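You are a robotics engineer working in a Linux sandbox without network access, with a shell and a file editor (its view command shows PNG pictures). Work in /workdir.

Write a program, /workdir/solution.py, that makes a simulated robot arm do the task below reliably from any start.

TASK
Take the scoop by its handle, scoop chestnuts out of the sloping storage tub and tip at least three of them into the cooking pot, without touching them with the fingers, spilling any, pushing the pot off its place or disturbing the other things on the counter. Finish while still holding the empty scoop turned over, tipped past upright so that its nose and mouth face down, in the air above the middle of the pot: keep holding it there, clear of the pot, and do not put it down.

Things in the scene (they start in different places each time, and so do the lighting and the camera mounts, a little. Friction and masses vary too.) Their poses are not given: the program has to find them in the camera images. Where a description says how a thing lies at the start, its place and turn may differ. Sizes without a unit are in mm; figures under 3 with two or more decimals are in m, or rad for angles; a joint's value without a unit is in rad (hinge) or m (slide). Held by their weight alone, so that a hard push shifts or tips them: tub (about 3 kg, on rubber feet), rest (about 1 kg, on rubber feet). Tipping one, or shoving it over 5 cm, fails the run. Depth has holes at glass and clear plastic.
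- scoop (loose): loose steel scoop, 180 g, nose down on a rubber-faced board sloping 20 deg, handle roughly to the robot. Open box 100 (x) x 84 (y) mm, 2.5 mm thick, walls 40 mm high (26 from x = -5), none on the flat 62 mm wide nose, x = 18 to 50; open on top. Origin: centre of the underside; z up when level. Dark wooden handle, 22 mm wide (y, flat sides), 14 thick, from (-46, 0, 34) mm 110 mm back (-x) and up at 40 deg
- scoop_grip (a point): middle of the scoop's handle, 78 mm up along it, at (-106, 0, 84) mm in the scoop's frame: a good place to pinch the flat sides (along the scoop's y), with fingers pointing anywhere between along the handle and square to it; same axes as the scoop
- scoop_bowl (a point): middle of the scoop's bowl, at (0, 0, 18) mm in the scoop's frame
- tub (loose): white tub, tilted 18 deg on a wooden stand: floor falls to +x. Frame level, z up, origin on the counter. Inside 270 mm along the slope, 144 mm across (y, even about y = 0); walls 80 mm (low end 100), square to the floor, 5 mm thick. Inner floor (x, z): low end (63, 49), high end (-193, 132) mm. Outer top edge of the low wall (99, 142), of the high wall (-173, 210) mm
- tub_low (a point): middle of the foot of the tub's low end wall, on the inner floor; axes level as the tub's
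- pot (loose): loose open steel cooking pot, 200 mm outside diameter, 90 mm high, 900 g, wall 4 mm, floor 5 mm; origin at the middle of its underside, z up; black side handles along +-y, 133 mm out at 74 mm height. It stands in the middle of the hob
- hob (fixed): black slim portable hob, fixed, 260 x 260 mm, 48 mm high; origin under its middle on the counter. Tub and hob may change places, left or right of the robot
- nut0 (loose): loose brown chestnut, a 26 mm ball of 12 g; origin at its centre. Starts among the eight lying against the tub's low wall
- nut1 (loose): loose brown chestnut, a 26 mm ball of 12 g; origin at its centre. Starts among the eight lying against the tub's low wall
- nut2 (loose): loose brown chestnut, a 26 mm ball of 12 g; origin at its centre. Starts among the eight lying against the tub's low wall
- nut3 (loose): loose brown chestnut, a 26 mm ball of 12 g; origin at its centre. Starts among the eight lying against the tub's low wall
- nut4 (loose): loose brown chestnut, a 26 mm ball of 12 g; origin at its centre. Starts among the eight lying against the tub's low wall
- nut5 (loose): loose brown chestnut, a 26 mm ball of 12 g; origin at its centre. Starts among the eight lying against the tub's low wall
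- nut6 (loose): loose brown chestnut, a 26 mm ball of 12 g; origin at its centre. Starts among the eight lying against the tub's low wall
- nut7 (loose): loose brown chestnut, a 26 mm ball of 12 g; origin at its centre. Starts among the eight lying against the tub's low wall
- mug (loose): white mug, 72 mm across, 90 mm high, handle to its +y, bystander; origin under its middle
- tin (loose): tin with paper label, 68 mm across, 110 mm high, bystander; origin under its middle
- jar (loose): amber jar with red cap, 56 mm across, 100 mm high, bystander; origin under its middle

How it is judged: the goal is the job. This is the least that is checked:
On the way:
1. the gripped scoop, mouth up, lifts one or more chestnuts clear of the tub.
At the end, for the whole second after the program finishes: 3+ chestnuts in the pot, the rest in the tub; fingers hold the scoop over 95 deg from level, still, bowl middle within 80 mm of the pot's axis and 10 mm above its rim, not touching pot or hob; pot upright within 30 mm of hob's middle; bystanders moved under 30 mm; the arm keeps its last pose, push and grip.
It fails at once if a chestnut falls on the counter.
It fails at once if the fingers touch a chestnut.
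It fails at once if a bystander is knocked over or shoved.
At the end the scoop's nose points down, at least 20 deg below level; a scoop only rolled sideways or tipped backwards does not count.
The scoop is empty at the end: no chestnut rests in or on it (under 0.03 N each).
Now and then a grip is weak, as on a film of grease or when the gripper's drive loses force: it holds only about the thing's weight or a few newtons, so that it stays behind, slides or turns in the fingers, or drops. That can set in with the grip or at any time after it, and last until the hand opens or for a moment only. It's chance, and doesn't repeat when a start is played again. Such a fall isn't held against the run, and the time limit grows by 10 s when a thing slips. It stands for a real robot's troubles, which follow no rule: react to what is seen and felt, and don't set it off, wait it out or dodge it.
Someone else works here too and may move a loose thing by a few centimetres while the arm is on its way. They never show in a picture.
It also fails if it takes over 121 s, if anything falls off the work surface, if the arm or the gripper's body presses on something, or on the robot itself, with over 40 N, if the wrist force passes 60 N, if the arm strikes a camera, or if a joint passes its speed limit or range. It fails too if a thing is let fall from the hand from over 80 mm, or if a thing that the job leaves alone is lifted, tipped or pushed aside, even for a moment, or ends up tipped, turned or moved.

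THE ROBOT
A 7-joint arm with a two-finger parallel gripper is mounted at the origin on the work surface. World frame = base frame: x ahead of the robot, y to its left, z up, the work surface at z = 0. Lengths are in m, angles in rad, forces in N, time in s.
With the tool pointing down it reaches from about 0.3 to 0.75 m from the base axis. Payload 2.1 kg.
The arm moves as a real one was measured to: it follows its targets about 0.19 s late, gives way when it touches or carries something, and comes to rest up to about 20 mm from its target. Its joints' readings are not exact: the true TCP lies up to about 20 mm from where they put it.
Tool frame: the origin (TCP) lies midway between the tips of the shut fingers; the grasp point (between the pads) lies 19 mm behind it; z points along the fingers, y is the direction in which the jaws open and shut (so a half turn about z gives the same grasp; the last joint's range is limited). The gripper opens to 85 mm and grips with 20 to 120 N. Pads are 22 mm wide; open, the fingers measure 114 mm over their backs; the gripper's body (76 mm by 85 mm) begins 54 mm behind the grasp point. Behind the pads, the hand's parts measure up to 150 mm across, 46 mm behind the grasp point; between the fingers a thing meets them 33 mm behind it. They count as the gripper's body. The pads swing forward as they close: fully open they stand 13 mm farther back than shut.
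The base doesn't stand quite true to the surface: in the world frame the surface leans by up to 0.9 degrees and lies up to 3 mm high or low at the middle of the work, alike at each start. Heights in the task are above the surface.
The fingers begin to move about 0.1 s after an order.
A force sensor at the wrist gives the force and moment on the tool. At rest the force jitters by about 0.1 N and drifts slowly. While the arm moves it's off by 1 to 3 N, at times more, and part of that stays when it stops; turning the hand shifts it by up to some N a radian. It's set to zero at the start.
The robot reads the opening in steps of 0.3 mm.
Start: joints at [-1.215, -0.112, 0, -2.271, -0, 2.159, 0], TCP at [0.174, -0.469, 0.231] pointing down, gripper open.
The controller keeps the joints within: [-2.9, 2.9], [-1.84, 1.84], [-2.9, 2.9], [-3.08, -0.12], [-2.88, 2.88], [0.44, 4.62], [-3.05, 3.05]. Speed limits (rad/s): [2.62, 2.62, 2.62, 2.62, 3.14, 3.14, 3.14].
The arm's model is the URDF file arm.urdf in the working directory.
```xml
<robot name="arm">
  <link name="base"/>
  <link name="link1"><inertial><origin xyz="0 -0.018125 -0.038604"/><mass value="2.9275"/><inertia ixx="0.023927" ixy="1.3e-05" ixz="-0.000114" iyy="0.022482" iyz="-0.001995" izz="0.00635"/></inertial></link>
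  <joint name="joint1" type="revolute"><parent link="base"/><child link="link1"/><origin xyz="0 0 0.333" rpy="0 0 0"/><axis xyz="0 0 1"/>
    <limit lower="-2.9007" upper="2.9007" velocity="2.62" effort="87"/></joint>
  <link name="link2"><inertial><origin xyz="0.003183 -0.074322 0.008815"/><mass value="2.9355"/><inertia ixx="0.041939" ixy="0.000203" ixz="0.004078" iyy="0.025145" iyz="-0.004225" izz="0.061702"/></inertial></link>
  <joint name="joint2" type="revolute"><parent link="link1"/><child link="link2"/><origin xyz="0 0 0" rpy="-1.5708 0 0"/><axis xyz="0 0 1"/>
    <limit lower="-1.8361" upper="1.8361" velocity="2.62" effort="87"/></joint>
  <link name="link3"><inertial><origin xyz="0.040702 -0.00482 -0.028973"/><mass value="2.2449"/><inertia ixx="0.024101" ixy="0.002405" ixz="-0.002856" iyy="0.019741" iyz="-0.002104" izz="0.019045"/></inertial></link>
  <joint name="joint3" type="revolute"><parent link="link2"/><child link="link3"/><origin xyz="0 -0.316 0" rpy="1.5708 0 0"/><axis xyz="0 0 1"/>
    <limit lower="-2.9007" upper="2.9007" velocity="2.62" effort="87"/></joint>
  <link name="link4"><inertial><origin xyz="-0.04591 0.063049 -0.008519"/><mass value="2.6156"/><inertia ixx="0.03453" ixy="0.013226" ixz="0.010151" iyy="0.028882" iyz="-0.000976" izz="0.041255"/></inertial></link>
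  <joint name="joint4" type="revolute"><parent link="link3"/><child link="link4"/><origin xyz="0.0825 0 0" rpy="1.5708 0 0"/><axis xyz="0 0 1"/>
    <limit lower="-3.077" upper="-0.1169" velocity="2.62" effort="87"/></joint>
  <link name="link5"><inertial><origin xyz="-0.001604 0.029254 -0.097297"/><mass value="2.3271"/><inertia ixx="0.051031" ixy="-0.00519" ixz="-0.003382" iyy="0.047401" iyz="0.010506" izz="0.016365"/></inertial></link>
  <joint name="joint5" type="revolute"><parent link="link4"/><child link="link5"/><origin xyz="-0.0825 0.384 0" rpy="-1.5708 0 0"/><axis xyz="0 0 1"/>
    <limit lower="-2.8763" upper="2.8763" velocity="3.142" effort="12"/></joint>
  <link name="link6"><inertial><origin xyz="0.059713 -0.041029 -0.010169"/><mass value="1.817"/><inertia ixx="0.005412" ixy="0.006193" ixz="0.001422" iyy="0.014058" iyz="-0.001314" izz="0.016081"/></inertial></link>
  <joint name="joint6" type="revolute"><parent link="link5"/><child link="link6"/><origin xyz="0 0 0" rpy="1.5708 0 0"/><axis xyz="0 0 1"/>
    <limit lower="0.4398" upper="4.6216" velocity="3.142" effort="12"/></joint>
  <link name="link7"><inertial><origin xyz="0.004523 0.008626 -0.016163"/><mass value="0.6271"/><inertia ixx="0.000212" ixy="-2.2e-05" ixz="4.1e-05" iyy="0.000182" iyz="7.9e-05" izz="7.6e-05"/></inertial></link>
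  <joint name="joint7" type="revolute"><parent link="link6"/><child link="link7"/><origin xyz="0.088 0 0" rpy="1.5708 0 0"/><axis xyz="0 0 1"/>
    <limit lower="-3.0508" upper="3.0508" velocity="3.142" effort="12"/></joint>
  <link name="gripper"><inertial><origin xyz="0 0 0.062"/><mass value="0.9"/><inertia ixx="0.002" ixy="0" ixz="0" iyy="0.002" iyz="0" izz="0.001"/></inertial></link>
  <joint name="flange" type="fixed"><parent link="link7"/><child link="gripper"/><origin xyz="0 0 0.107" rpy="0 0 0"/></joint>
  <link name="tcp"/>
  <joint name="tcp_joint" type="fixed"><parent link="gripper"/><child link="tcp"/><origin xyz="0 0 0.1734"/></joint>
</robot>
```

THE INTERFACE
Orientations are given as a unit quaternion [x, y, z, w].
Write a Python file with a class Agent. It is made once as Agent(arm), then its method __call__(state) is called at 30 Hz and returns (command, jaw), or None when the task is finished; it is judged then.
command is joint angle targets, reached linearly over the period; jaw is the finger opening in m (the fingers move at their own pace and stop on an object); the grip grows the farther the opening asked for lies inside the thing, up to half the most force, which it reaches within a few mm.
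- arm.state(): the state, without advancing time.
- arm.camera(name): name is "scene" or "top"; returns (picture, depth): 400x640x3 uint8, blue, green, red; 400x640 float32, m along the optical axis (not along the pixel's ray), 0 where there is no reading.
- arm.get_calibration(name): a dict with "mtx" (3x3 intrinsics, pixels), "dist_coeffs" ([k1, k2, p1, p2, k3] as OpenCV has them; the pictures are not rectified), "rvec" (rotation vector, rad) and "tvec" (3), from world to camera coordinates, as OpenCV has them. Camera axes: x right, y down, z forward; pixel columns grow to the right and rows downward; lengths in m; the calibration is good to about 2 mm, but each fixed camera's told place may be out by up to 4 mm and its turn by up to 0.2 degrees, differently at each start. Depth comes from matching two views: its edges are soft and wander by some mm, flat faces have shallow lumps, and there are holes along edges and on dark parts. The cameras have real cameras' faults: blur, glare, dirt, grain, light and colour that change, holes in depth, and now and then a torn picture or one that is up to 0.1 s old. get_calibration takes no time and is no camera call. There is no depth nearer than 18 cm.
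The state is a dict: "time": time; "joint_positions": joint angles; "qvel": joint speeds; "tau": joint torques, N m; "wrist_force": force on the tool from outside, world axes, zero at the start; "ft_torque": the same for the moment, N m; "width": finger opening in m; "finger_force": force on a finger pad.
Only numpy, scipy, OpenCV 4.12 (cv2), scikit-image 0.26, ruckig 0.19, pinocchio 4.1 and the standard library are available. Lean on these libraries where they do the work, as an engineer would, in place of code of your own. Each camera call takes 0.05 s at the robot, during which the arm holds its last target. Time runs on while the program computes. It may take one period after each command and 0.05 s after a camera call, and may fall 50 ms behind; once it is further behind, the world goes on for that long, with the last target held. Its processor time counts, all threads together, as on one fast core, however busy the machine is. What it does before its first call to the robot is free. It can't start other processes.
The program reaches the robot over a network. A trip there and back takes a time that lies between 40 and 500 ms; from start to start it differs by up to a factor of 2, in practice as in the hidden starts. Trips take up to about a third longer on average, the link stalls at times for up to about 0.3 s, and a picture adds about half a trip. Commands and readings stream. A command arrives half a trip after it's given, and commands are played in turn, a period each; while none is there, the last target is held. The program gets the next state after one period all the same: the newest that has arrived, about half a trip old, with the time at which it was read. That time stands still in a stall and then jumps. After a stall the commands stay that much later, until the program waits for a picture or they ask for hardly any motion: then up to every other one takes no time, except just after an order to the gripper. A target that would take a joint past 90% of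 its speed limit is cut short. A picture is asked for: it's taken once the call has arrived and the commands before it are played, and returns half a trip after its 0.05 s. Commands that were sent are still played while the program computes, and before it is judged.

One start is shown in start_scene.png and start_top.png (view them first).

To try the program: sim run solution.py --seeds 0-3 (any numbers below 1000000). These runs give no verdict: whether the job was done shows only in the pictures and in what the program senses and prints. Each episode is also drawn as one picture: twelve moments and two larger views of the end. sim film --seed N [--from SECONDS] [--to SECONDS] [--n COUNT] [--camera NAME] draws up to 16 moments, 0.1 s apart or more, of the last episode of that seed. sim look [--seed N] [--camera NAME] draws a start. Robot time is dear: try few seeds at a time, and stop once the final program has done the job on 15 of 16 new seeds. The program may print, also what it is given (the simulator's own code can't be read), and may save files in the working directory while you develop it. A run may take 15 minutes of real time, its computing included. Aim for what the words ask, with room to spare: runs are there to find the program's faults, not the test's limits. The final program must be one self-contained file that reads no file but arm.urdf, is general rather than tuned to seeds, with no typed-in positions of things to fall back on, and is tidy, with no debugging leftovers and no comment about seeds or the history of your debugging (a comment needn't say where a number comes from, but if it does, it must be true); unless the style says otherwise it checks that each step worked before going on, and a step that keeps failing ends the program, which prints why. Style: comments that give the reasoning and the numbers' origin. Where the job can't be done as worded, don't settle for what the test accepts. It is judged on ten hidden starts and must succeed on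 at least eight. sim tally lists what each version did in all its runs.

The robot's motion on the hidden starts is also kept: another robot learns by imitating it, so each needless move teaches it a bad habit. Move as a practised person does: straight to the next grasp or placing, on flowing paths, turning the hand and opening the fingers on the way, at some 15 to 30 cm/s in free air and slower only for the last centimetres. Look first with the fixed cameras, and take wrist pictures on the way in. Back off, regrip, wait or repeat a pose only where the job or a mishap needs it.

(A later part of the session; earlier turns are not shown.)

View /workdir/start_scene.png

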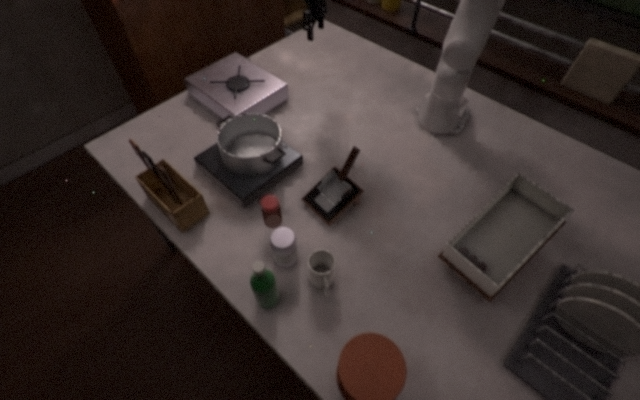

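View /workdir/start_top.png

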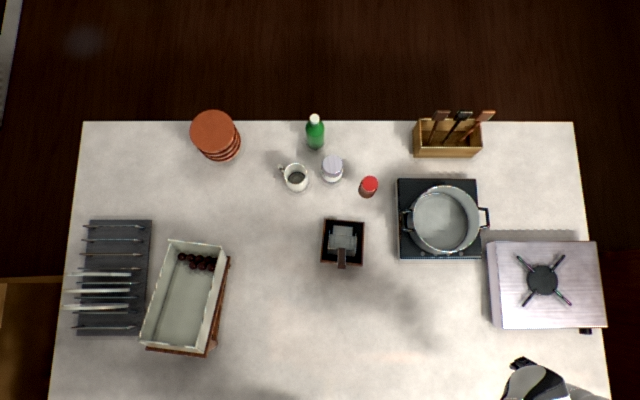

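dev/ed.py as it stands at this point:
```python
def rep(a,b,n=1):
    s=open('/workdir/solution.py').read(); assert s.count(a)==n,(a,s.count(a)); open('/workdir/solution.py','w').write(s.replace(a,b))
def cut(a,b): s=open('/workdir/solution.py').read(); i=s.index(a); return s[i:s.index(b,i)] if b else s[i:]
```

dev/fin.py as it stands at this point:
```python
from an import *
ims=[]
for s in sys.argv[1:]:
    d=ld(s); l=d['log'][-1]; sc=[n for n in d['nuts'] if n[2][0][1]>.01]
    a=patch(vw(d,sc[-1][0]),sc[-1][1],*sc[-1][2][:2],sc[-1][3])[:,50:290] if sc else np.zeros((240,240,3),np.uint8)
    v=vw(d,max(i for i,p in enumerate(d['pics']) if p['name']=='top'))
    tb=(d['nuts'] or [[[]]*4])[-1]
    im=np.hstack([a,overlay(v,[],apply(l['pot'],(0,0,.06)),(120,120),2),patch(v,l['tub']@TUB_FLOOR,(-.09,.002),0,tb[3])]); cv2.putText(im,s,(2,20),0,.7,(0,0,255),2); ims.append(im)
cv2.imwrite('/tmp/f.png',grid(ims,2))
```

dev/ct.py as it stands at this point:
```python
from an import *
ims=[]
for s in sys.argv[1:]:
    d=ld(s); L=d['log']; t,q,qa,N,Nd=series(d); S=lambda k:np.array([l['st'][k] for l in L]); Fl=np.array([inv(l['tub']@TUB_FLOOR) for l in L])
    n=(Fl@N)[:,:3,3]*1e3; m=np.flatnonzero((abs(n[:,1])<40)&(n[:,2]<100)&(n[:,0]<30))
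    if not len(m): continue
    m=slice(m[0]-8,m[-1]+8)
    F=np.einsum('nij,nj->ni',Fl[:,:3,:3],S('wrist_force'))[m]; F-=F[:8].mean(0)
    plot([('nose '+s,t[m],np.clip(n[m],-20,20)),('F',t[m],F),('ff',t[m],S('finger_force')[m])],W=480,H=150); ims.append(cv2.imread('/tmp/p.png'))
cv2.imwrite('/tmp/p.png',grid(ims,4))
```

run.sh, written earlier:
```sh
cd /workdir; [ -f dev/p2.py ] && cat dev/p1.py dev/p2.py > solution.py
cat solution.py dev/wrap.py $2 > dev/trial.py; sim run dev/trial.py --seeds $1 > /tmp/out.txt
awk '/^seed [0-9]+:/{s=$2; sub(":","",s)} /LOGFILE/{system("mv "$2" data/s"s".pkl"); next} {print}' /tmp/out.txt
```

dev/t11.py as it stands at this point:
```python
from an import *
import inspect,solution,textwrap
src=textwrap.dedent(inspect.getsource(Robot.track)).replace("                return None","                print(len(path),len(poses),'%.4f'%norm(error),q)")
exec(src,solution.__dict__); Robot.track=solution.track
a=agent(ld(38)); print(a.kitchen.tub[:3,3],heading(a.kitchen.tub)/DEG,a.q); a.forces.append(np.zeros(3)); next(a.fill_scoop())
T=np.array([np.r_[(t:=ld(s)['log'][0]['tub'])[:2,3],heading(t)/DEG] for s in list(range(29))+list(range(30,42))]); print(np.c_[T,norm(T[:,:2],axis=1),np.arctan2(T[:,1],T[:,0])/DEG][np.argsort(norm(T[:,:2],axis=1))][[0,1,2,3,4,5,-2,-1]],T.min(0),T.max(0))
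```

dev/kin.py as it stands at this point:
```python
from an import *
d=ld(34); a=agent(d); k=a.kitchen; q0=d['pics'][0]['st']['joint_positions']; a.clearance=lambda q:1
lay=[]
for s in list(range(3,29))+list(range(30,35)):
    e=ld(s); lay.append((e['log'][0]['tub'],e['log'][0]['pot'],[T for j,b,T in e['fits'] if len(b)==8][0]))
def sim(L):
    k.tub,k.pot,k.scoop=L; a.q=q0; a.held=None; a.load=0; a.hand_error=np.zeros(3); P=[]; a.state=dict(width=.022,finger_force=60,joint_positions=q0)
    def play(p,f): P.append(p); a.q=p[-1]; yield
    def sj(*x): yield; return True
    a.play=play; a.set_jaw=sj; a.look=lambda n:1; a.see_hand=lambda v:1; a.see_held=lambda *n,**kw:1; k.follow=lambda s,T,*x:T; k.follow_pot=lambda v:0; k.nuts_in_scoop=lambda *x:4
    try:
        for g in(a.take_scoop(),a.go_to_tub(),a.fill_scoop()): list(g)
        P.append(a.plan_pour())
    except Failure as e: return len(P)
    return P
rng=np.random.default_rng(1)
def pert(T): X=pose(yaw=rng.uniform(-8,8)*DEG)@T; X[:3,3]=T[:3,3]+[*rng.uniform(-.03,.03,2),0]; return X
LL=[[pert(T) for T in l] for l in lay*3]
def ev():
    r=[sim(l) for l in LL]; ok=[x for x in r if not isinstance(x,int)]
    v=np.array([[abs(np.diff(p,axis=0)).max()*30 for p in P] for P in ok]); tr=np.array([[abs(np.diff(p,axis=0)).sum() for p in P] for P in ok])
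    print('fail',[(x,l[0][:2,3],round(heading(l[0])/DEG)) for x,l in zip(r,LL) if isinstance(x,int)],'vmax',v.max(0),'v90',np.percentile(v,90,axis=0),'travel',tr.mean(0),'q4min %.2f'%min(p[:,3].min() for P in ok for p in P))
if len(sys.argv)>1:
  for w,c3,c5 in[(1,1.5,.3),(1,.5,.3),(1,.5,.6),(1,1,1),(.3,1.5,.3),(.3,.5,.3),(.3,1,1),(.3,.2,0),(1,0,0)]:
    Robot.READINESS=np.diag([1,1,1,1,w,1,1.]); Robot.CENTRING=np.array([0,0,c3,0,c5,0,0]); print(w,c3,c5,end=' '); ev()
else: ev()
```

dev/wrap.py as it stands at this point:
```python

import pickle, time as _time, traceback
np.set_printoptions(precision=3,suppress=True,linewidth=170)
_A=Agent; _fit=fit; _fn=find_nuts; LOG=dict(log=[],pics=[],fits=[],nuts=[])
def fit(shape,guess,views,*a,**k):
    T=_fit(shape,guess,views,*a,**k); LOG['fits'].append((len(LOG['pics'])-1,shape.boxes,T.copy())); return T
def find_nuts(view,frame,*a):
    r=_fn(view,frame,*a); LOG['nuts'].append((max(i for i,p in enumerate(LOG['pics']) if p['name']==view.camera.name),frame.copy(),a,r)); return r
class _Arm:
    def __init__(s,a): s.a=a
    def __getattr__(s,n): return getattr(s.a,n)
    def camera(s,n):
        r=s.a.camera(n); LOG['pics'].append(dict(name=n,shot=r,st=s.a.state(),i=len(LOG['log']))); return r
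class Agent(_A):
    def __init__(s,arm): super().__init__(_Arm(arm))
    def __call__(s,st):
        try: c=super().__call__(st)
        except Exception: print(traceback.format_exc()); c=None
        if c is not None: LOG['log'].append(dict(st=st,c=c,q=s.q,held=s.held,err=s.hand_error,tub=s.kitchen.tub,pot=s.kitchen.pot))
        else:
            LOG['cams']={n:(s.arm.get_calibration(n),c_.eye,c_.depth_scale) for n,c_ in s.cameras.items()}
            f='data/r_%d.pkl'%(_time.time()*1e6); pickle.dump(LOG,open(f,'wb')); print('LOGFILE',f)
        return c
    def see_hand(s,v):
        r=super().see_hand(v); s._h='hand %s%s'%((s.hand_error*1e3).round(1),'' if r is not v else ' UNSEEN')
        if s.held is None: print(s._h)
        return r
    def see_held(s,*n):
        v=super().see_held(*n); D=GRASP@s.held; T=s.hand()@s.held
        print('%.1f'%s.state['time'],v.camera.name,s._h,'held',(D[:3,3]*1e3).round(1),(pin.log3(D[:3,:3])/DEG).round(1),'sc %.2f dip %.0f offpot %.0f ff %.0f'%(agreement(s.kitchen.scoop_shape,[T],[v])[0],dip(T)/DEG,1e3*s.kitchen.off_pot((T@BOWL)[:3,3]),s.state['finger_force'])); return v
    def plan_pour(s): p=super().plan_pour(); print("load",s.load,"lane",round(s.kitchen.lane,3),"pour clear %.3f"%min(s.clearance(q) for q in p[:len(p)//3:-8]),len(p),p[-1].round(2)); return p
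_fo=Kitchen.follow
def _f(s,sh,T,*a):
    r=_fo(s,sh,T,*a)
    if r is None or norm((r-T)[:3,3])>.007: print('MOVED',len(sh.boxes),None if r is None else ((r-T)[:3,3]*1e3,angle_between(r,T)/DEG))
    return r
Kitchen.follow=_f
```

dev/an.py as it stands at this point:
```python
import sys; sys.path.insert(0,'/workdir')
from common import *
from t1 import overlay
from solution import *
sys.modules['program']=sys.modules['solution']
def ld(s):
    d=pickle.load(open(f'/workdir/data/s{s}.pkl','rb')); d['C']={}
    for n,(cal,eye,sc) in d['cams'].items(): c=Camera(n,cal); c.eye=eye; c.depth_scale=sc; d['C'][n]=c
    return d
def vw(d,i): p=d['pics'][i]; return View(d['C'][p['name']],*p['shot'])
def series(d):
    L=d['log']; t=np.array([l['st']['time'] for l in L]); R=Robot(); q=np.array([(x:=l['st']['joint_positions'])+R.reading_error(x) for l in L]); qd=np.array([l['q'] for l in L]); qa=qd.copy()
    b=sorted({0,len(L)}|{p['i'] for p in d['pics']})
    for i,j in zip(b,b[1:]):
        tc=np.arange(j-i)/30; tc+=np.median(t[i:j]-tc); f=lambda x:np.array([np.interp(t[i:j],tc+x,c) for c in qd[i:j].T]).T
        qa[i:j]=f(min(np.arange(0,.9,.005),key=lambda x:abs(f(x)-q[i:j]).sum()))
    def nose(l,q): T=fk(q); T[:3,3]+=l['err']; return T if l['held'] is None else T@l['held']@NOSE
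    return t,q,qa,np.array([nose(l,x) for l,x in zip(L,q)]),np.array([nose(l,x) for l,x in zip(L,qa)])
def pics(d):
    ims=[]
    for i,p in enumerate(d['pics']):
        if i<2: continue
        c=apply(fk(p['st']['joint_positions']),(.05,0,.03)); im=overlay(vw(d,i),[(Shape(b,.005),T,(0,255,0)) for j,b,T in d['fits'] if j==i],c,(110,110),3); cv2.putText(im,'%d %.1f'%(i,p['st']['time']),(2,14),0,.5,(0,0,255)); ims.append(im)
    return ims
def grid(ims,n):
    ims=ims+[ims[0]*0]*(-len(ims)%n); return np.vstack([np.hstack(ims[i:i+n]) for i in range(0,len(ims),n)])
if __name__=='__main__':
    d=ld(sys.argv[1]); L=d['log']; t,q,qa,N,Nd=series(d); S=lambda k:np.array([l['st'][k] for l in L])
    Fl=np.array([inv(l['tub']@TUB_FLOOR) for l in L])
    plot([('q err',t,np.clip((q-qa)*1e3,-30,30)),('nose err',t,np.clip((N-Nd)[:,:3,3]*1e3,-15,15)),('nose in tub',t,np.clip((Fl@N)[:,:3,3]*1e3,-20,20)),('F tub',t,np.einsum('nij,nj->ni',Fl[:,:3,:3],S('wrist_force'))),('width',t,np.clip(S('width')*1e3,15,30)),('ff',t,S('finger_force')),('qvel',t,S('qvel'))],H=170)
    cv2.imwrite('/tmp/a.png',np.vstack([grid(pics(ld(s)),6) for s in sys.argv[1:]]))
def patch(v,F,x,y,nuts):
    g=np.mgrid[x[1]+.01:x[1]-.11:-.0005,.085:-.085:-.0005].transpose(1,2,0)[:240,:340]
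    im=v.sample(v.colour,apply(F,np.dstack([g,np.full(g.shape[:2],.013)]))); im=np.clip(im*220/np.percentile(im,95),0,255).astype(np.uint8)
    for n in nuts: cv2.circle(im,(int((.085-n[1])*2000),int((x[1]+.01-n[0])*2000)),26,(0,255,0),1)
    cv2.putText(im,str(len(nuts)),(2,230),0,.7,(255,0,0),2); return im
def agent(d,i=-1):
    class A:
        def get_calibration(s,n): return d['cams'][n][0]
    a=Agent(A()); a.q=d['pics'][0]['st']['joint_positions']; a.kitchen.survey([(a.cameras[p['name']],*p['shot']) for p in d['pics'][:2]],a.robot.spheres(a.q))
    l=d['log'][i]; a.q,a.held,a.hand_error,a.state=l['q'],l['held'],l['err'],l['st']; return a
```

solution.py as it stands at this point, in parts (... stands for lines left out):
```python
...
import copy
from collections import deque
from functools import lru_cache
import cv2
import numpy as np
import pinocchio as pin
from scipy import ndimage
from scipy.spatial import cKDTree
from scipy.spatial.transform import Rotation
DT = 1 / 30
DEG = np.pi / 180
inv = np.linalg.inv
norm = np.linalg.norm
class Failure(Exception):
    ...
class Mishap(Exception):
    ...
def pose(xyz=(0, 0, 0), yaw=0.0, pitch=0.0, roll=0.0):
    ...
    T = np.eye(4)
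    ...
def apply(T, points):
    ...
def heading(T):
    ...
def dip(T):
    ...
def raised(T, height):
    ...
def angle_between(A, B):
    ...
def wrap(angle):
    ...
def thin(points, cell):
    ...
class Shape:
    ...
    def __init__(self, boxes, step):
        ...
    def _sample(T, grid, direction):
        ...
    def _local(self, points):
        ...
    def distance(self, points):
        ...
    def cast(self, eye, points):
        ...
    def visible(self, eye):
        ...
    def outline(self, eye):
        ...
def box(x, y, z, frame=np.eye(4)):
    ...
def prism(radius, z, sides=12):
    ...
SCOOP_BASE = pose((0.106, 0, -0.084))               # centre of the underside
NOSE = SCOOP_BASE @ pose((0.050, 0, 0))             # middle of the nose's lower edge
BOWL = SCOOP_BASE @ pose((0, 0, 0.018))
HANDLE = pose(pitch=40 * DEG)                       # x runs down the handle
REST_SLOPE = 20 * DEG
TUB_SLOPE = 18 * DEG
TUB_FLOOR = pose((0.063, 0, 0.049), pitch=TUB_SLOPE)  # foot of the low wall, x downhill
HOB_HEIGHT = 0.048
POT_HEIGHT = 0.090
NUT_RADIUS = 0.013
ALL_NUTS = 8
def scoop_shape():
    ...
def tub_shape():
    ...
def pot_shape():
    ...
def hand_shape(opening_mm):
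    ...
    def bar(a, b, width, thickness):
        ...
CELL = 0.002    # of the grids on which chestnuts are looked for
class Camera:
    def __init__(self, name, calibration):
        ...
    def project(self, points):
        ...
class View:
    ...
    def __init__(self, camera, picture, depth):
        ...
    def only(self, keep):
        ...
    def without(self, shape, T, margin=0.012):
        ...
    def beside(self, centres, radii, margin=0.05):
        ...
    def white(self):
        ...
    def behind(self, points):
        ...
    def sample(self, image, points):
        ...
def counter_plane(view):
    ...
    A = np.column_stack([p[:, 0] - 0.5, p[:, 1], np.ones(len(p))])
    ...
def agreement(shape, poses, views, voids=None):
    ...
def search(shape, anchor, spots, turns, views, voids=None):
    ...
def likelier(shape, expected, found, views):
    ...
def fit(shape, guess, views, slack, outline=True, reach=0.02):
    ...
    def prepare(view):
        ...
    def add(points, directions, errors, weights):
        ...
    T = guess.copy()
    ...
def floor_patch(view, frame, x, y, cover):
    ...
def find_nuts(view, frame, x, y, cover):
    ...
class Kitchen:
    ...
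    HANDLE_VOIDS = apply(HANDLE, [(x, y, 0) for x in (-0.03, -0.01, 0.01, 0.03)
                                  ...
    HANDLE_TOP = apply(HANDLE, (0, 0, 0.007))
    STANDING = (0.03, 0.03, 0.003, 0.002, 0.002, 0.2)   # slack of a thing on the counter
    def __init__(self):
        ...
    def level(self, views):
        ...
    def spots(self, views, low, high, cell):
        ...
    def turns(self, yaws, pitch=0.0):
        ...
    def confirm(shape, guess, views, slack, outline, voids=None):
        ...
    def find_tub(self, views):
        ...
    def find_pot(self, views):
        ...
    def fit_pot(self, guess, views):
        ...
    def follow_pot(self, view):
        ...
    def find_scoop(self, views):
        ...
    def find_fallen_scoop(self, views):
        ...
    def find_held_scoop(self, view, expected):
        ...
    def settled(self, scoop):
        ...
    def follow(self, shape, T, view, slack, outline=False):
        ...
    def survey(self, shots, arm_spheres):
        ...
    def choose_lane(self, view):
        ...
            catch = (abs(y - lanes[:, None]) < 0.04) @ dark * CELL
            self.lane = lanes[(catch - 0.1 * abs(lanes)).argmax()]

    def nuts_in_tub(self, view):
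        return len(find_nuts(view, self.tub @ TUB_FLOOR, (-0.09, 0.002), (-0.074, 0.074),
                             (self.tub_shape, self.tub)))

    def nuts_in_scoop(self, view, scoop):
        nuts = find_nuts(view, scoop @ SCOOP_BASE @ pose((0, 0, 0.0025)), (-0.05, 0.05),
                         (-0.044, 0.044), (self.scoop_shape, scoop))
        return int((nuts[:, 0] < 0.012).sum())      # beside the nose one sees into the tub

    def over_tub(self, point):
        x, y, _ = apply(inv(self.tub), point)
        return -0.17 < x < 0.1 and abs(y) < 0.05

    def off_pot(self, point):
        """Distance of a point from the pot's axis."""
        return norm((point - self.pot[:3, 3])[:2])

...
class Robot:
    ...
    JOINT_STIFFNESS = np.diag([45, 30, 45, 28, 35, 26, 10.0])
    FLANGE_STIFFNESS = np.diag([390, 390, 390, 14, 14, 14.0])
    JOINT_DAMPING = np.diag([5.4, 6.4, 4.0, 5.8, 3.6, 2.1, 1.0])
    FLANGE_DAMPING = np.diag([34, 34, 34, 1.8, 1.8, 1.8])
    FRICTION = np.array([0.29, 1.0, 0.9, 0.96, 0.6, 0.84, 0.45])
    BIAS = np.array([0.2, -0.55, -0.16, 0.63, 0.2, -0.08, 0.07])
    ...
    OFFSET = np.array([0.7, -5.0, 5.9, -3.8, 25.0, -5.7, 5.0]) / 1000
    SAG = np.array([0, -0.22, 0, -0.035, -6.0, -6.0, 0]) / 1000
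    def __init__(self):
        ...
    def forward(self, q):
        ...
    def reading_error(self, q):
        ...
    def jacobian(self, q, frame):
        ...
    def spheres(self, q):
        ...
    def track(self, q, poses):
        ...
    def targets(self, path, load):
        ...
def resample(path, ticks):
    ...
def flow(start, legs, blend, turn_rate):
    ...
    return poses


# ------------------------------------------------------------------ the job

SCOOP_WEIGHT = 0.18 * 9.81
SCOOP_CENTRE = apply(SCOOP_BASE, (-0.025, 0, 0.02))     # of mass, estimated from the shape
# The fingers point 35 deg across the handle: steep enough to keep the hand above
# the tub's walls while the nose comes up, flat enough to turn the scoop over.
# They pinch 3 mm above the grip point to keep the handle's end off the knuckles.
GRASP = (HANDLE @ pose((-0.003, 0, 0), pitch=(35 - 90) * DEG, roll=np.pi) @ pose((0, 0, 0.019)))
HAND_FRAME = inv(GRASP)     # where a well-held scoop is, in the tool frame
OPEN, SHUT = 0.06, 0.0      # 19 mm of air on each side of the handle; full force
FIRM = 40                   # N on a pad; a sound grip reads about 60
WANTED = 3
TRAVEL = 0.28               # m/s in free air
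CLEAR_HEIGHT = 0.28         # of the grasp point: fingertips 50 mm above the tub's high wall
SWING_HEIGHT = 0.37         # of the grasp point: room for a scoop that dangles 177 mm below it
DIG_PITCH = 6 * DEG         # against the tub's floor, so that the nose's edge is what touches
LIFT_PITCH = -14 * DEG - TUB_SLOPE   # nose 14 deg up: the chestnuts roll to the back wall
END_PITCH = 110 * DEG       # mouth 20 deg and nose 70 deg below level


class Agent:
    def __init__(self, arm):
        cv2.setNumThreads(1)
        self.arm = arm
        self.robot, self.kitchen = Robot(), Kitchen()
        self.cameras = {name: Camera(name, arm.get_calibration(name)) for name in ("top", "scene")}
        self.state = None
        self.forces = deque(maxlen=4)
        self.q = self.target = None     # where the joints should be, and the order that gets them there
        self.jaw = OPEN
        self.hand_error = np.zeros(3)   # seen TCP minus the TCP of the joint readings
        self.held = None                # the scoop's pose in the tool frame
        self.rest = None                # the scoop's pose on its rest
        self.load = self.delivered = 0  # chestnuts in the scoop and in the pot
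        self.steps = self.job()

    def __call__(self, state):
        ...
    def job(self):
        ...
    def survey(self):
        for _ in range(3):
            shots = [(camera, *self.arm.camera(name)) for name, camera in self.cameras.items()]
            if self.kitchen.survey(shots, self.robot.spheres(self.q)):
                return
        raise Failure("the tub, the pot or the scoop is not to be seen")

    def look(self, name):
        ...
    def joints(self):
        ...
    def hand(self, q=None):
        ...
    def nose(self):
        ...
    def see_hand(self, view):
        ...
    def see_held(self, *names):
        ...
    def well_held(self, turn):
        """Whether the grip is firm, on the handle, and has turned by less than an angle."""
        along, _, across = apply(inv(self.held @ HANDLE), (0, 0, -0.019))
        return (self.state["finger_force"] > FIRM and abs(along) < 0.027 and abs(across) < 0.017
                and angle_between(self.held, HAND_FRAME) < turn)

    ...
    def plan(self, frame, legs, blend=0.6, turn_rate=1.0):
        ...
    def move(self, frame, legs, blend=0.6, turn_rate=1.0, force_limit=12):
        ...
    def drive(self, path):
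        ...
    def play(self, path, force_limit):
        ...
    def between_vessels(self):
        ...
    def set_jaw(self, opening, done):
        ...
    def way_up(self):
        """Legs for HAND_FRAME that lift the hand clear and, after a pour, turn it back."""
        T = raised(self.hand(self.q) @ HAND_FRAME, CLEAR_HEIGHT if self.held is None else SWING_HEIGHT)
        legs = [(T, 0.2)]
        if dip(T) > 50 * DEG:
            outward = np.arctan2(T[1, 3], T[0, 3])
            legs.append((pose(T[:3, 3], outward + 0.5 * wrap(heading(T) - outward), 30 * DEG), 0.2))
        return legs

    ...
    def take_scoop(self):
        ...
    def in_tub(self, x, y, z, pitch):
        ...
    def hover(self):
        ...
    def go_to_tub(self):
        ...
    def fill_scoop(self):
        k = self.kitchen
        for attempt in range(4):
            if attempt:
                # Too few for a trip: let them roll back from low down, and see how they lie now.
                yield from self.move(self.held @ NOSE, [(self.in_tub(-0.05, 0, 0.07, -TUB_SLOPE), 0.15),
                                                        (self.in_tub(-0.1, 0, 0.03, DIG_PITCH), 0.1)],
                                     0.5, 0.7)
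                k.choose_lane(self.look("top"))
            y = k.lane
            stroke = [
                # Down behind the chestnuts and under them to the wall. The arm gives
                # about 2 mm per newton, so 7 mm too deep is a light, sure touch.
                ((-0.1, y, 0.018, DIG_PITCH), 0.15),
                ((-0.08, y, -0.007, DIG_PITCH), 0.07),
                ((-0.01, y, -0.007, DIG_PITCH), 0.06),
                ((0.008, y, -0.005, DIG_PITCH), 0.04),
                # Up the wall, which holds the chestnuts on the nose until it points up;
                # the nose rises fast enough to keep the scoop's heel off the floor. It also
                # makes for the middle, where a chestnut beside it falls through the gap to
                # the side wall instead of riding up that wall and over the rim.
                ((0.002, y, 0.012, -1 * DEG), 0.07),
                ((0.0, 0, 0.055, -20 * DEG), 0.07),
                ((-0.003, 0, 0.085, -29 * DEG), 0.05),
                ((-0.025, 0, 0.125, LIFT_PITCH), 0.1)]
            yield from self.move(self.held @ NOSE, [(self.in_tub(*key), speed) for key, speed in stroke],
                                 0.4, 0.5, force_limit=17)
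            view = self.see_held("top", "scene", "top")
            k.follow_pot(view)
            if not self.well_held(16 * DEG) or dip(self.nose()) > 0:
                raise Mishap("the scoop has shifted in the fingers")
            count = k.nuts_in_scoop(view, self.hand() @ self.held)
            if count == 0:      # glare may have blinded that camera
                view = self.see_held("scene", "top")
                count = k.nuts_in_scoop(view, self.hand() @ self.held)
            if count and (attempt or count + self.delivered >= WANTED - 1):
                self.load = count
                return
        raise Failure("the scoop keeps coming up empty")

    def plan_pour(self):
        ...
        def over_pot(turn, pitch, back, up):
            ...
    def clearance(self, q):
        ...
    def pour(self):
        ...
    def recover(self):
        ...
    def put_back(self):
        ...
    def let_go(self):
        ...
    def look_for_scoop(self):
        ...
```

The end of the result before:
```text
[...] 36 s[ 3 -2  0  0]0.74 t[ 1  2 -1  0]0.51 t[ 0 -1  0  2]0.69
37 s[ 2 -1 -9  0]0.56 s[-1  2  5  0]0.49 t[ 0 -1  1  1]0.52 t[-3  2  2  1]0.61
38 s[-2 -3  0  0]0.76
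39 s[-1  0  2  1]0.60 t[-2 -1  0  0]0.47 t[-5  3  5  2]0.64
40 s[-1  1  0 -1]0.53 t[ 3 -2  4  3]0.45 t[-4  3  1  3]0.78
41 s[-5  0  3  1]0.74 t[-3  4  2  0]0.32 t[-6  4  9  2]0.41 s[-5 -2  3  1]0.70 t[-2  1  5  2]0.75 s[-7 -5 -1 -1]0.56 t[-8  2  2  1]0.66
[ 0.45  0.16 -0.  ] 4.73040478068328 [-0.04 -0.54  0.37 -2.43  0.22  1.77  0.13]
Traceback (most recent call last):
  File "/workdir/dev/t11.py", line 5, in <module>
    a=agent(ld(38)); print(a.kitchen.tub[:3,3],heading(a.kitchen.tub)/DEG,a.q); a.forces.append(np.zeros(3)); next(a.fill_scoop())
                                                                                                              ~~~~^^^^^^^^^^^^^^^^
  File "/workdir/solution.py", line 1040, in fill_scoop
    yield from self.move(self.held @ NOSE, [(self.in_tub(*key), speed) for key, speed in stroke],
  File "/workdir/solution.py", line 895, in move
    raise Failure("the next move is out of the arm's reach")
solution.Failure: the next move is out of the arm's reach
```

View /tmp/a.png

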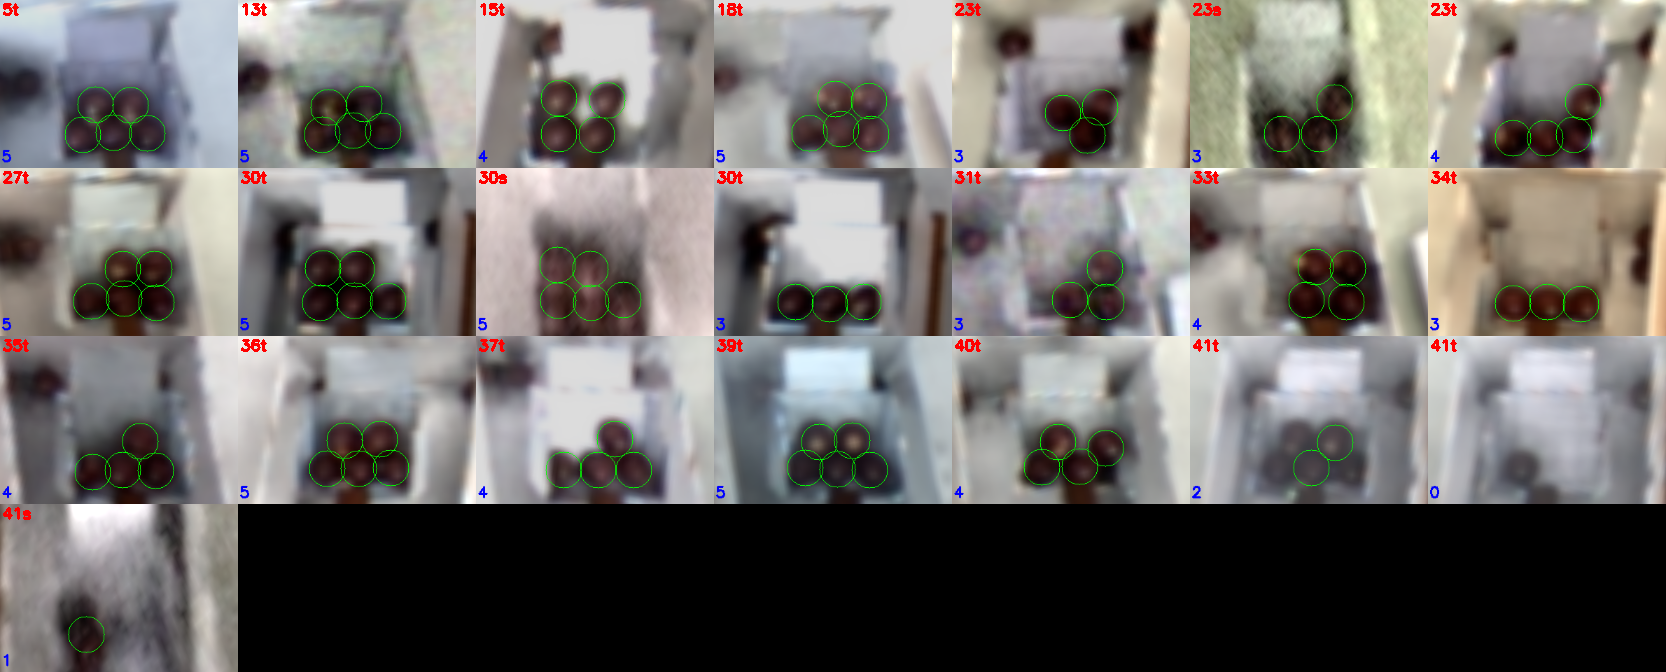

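```bash
cd /workdir; export OMP_NUM_THREADS=1 OPENBLAS_NUM_THREADS=1; sed -i 's/; next(a.fill_scoop())//' dev/t11.py; python dev/t11.py; sed -i 's/list(range(30,35))/list(range(30,42))+[38,38,9,11]/' dev/kin.py; cp solution.py /tmp/sol.py; for a in 35 42 48; do sed "s/pitch=(35 - 90)/pitch=($a - 90)/" /tmp/sol.py > solution.py; echo $a; python -B dev/kin.py; done; cp /tmp/sol.py solution.py
```

```text
[ 0.45  0.16 -0.  ] 4.73040478068328 [-0.04 -0.54  0.37 -2.43  0.22  1.77  0.13]
[[  0.41   0.23 -15.98   0.47  29.42]
 [  0.45   0.16   4.73   0.47  19.51]
 [  0.46   0.24  14.65   0.52  27.14]
 [  0.48  -0.2   15.17   0.52 -23.17]
 [  0.48   0.21  10.86   0.52  23.42]
 [  0.46  -0.24  16.29   0.52 -27.44]
 [  0.6   -0.25 -15.11   0.65 -23.03]
 [  0.63  -0.18  -7.46   0.65 -15.54]] [  0.41  -0.37 -16.58] [ 0.63  0.41 16.29]
35
fail [(3, array([0.45, 0.18]), 12), (3, array([0.43, 0.16]), 0), (3, array([0.45, 0.15]), 11), (3, array([0.43, 0.17]), 4), (3, array([0.43, 0.18]), 8), (3, array([0.46, 0.17]), 10), (3, array([0.46, 0.17]), 12), (3, array([0.46, 0.16]), 10)] vmax [0.59 0.35 1.59 0.87 1.32] v90 [0.53 0.33 1.28 0.85 1.01] travel [ 3.07  0.56  3.28  4.71 11.61] q4min -3.03
42
fail [(3, array([0.45, 0.15]), 11), (3, array([0.43, 0.18]), 8)] vmax [0.69 0.33 1.5  0.94 1.57] v90 [0.61 0.32 1.18 0.84 0.96] travel [ 3.19  0.53  3.23  4.51 11.43] q4min -3.01
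48
fail [] vmax [0.8  0.39 1.44 1.05 1.1 ] v90 [0.72 0.35 1.13 0.91 0.92] travel [ 3.4   0.53  3.24  4.42 11.18] q4min -2.95
```

```bash
cd /workdir/dev; export OMP_NUM_THREADS=1 OPENBLAS_NUM_THREADS=1; python - <<'E'
from ed import *
rep(cut("# The fingers point 35","OPEN, SHUT"),"")
s=open('../solution.py').read()
s=s.replace('"""Legs for HAND_FRAME that','"""Legs for the seat that').replace("HAND_FRAME","self.seat").replace("GRASP","inv(self.seat)")
open('../solution.py','w').write(s)
rep('''class Agent:
''','''def choose_seat(tub):
    """Where the scoop should sit in the tool frame.

    The fingers point 35 deg across the handle: steep enough to keep the hand above
    the tub's walls while the nose comes up, flat enough to keep the wrist high when
    the scoop is turned over. A tub near the base calls for up to 48 deg, or the elbow
    would fold to its limit. They pinch 3 mm above the grip point, which keeps the
    handle's end off the knuckles.
    """
    across = np.interp(norm(tub[:2, 3]), (0.46, 0.54), (48, 35)) * DEG
    grasp_point = HANDLE @ pose((-0.003, 0, 0), pitch=across - np.pi / 2, roll=np.pi)
    return inv(grasp_point @ pose((0, 0, 0.019)))


class Agent:
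''')
rep('''        self.held = None                # the scoop's pose in the tool frame
''','''        self.seat = self.held = None    # the scoop's wanted and true pose in the tool frame
''')
rep('''self.robot.spheres(self.q)):
                return''','''self.robot.spheres(self.q)):
                self.seat = choose_seat(self.kitchen.tub)
                return''')
rep(cut("    def nuts_in_scoop","    def over_tub"),'''    def nuts_in_scoop(self, view, scoop):
        """The number seen, and whether the view is clear: under glare nothing is dark."""
        patch = (view, scoop @ SCOOP_BASE @ pose((0, 0, 0.0025)), (-0.05, 0.05), (-0.044, 0.044),
                 (self.scoop_shape, scoop))
        in_bowl = find_nuts(*patch)[:, 0] < 0.012       # beside the nose one sees into the tub
        return int(in_bowl.sum()), np.percentile(floor_patch(*patch)[1][..., 1], 3) < 0.25

''')
rep(cut("            count = k.nuts_in_scoop(view","            if count and"),'''            count, clear = k.nuts_in_scoop(view, self.hand() @ self.held)
            if count == 0 or (count + self.delivered < WANTED and not clear):
                view = self.see_held("scene", "top")
                count = max(count, k.nuts_in_scoop(view, self.hand() @ self.held)[0])
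''')
E
sed -i 's/D=GRASP@s.held/D=inv(s.seat)@s.held/' wrap.py; sed -i 's/HAND_FRAME/a.seat/g; s/GRASP@/inv(a.seat)@/' t10.py; sed -i "s/^    l=d\['log'\]\[i\]; a.q/    a.seat=choose_seat(a.kitchen.tub); l=d['log'][i]; a.q/" an.py
sed -i 's/k.tub,k.pot,k.scoop=L;/k.tub,k.pot,k.scoop=L; a.seat=choose_seat(k.tub if not STEEP else np.eye(4));/; s/lambda \*x:4/lambda *x:(4,True)/; s/^lay=\[\]/lay=[];STEEP=0/' kin.py
cat >> kin.py <<'E'
STEEP=1; o=[]
for s in list(range(3,29)):
    a=agent(ld(s)); k=a.kitchen; P=sim((k.tub,k.pot,k.scoop)); o.append(-1 if isinstance(P,int) else round(1e3*min(a.clearance(q) for q in P[-1][::-5])))
print(o)
E
cd ..; python dev/kin.py; bash dev/run.sh 11,38,41,42 | grep -v drawn | sed 's/peaks (.*limit)//'; python dev/fin.py 11 38 41 42 34 35 36 37 39 40;python dev/ct.py 11 38 41 42 34 35 36 37 39 40
```

View /tmp/f.png

View /tmp/p.png

```text
fail [] vmax [0.66 0.35 1.59 0.87 1.32] v90 [0.56 0.33 1.23 0.84 1.  ] travel [ 3.05  0.56  3.26  4.66 11.61] q4min -2.97
[95, 94, 87, 63, 93, 71, 69, 83, 130, 77, 67, 64, 74, 135, 134, 72, 93, 84, 123, 110, 70, 126, 126, 122, 74, 111]
seed 11: ran (25.62 s, 0.95 s of it while the program computed)
  : {'wrist_N': 10.03, 'joint_speed': 0.27}
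  printed:
    hand [ 1.5 -1.4  1.4]
    10.8 scene hand [ 0.2 -1.2  3.5] held [ 0.1 -0.9 -1.1] [0.3 0.5 0.4] sc 0.60 dip 24 offpot 535 ff 58
    16.6 top hand [ 0.6 -4.8  0.6] held [-5.7  0.4  0.5] [0.5 1.7 0.8] sc 0.45 dip -13 offpot 509 ff 64
    17.2 scene hand [-1.5 -4.2  2.2] held [-1.5 -1.8 -1.8] [0.4 1.8 0.8] sc 0.57 dip -13 offpot 507 ff 64
    load 3 lane -0.012 pour clear 0.139 187 [-1.18  0.38 -0.19 -2.25  1.43  1.13  0.53]
    24.1 top hand [ 1.5 -3.7  2. ] held [-3.8  0.4  0.3] [0.8 3.5 0.3] sc 0.75 dip 111 offpot 5 ff 65
    Done: at least 3 chestnuts tipped into the pot.
seed 38: ran (24.68 s, 1.04 s of it while the program computed)
  : {'wrist_N': 11.34, 'joint_speed': 0.28}
  printed:
    hand [-2.3 -0.4  3.7]
    10.0 scene hand [-2.2 -0.3  2.7] held [-2.4 -2.  -1. ] [-0.6 -1.1 -0.1] sc 0.74 dip 22 offpot 516 ff 59
    15.9 top hand [-6.8 -3.1  2.3] held [-1.4  0.3  0.6] [0.6 0.5 0.1] sc 0.51 dip -13 offpot 510 ff 61
    load 4 lane -0.012 pour clear 0.095 190 [-1.24  0.6   0.11 -1.89  1.56  1.3   0.68]
    23.1 top hand [-6.5 -2.4  3. ] held [-4.5  1.8  2.1] [0.9 2.5 0.2] sc 0.70 dip 112 offpot 3 ff 61
    Done: at least 4 chestnuts tipped into the pot.
seed 41: ran (24.8 s, 1.01 s of it while the program computed)
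  : {'wrist_N': 8.77, 'joint_speed': 0.3}
  printed:
    hand [-2.9 -1.7  6.1]
    10.4 scene hand [-2.7  0.2  5.6] held [-3.4 -2.5  3. ] [-0.7  1.3 -0.8] sc 0.73 dip 25 offpot 535 ff 58
    16.1 top hand [-5.3 -4.6  2.8] held [-1.8  3.3  3.8] [ 0.5  1.3 -0.8] sc 0.41 dip -14 offpot 549 ff 60
    load 3 lane -0.012 pour clear 0.146 195 [-1.2   0.41 -0.03 -2.07  1.48  1.34  0.64]
    23.3 top hand [-5.2 -2.9  2. ] held [-5.3  2.   3.9] [ 0.6  2.4 -1.2] sc 0.77 dip 110 offpot 1 ff 61
    Done: at least 3 chestnuts tipped into the pot.
seed 42: ran (25.22 s, 0.9 s of it while the program computed)
  : {'wrist_N': 7.67, 'joint_speed': 0.34}
  printed:
    hand [ 0.7 -0.5  4. ]
    10.2 scene hand [1.6 0.4 4.5] held [-0.9  2.4 -1.1] [1.8 7.  0.5] sc 0.79 dip 31 offpot 742 ff 60
    15.8 top hand [-0.7 -1.9  1.3] held [-2.9 -2.  -1.9] [ 1.   6.2 -0.5] sc 0.41 dip -15 offpot 733 ff 60
    load 5 lane -0.012 pour clear 0.165 216 [-1.14  0.32 -0.14 -2.11  1.39  1.39  0.67]
    23.7 top hand [ 0.7 -0.1  4. ] held [-5.8  1.   0.7] [ 0.7  6.  -0.1] sc 0.67 dip 109 offpot 5 ff 61
    Done: at least 5 chestnuts tipped into the pot.
4 run
```

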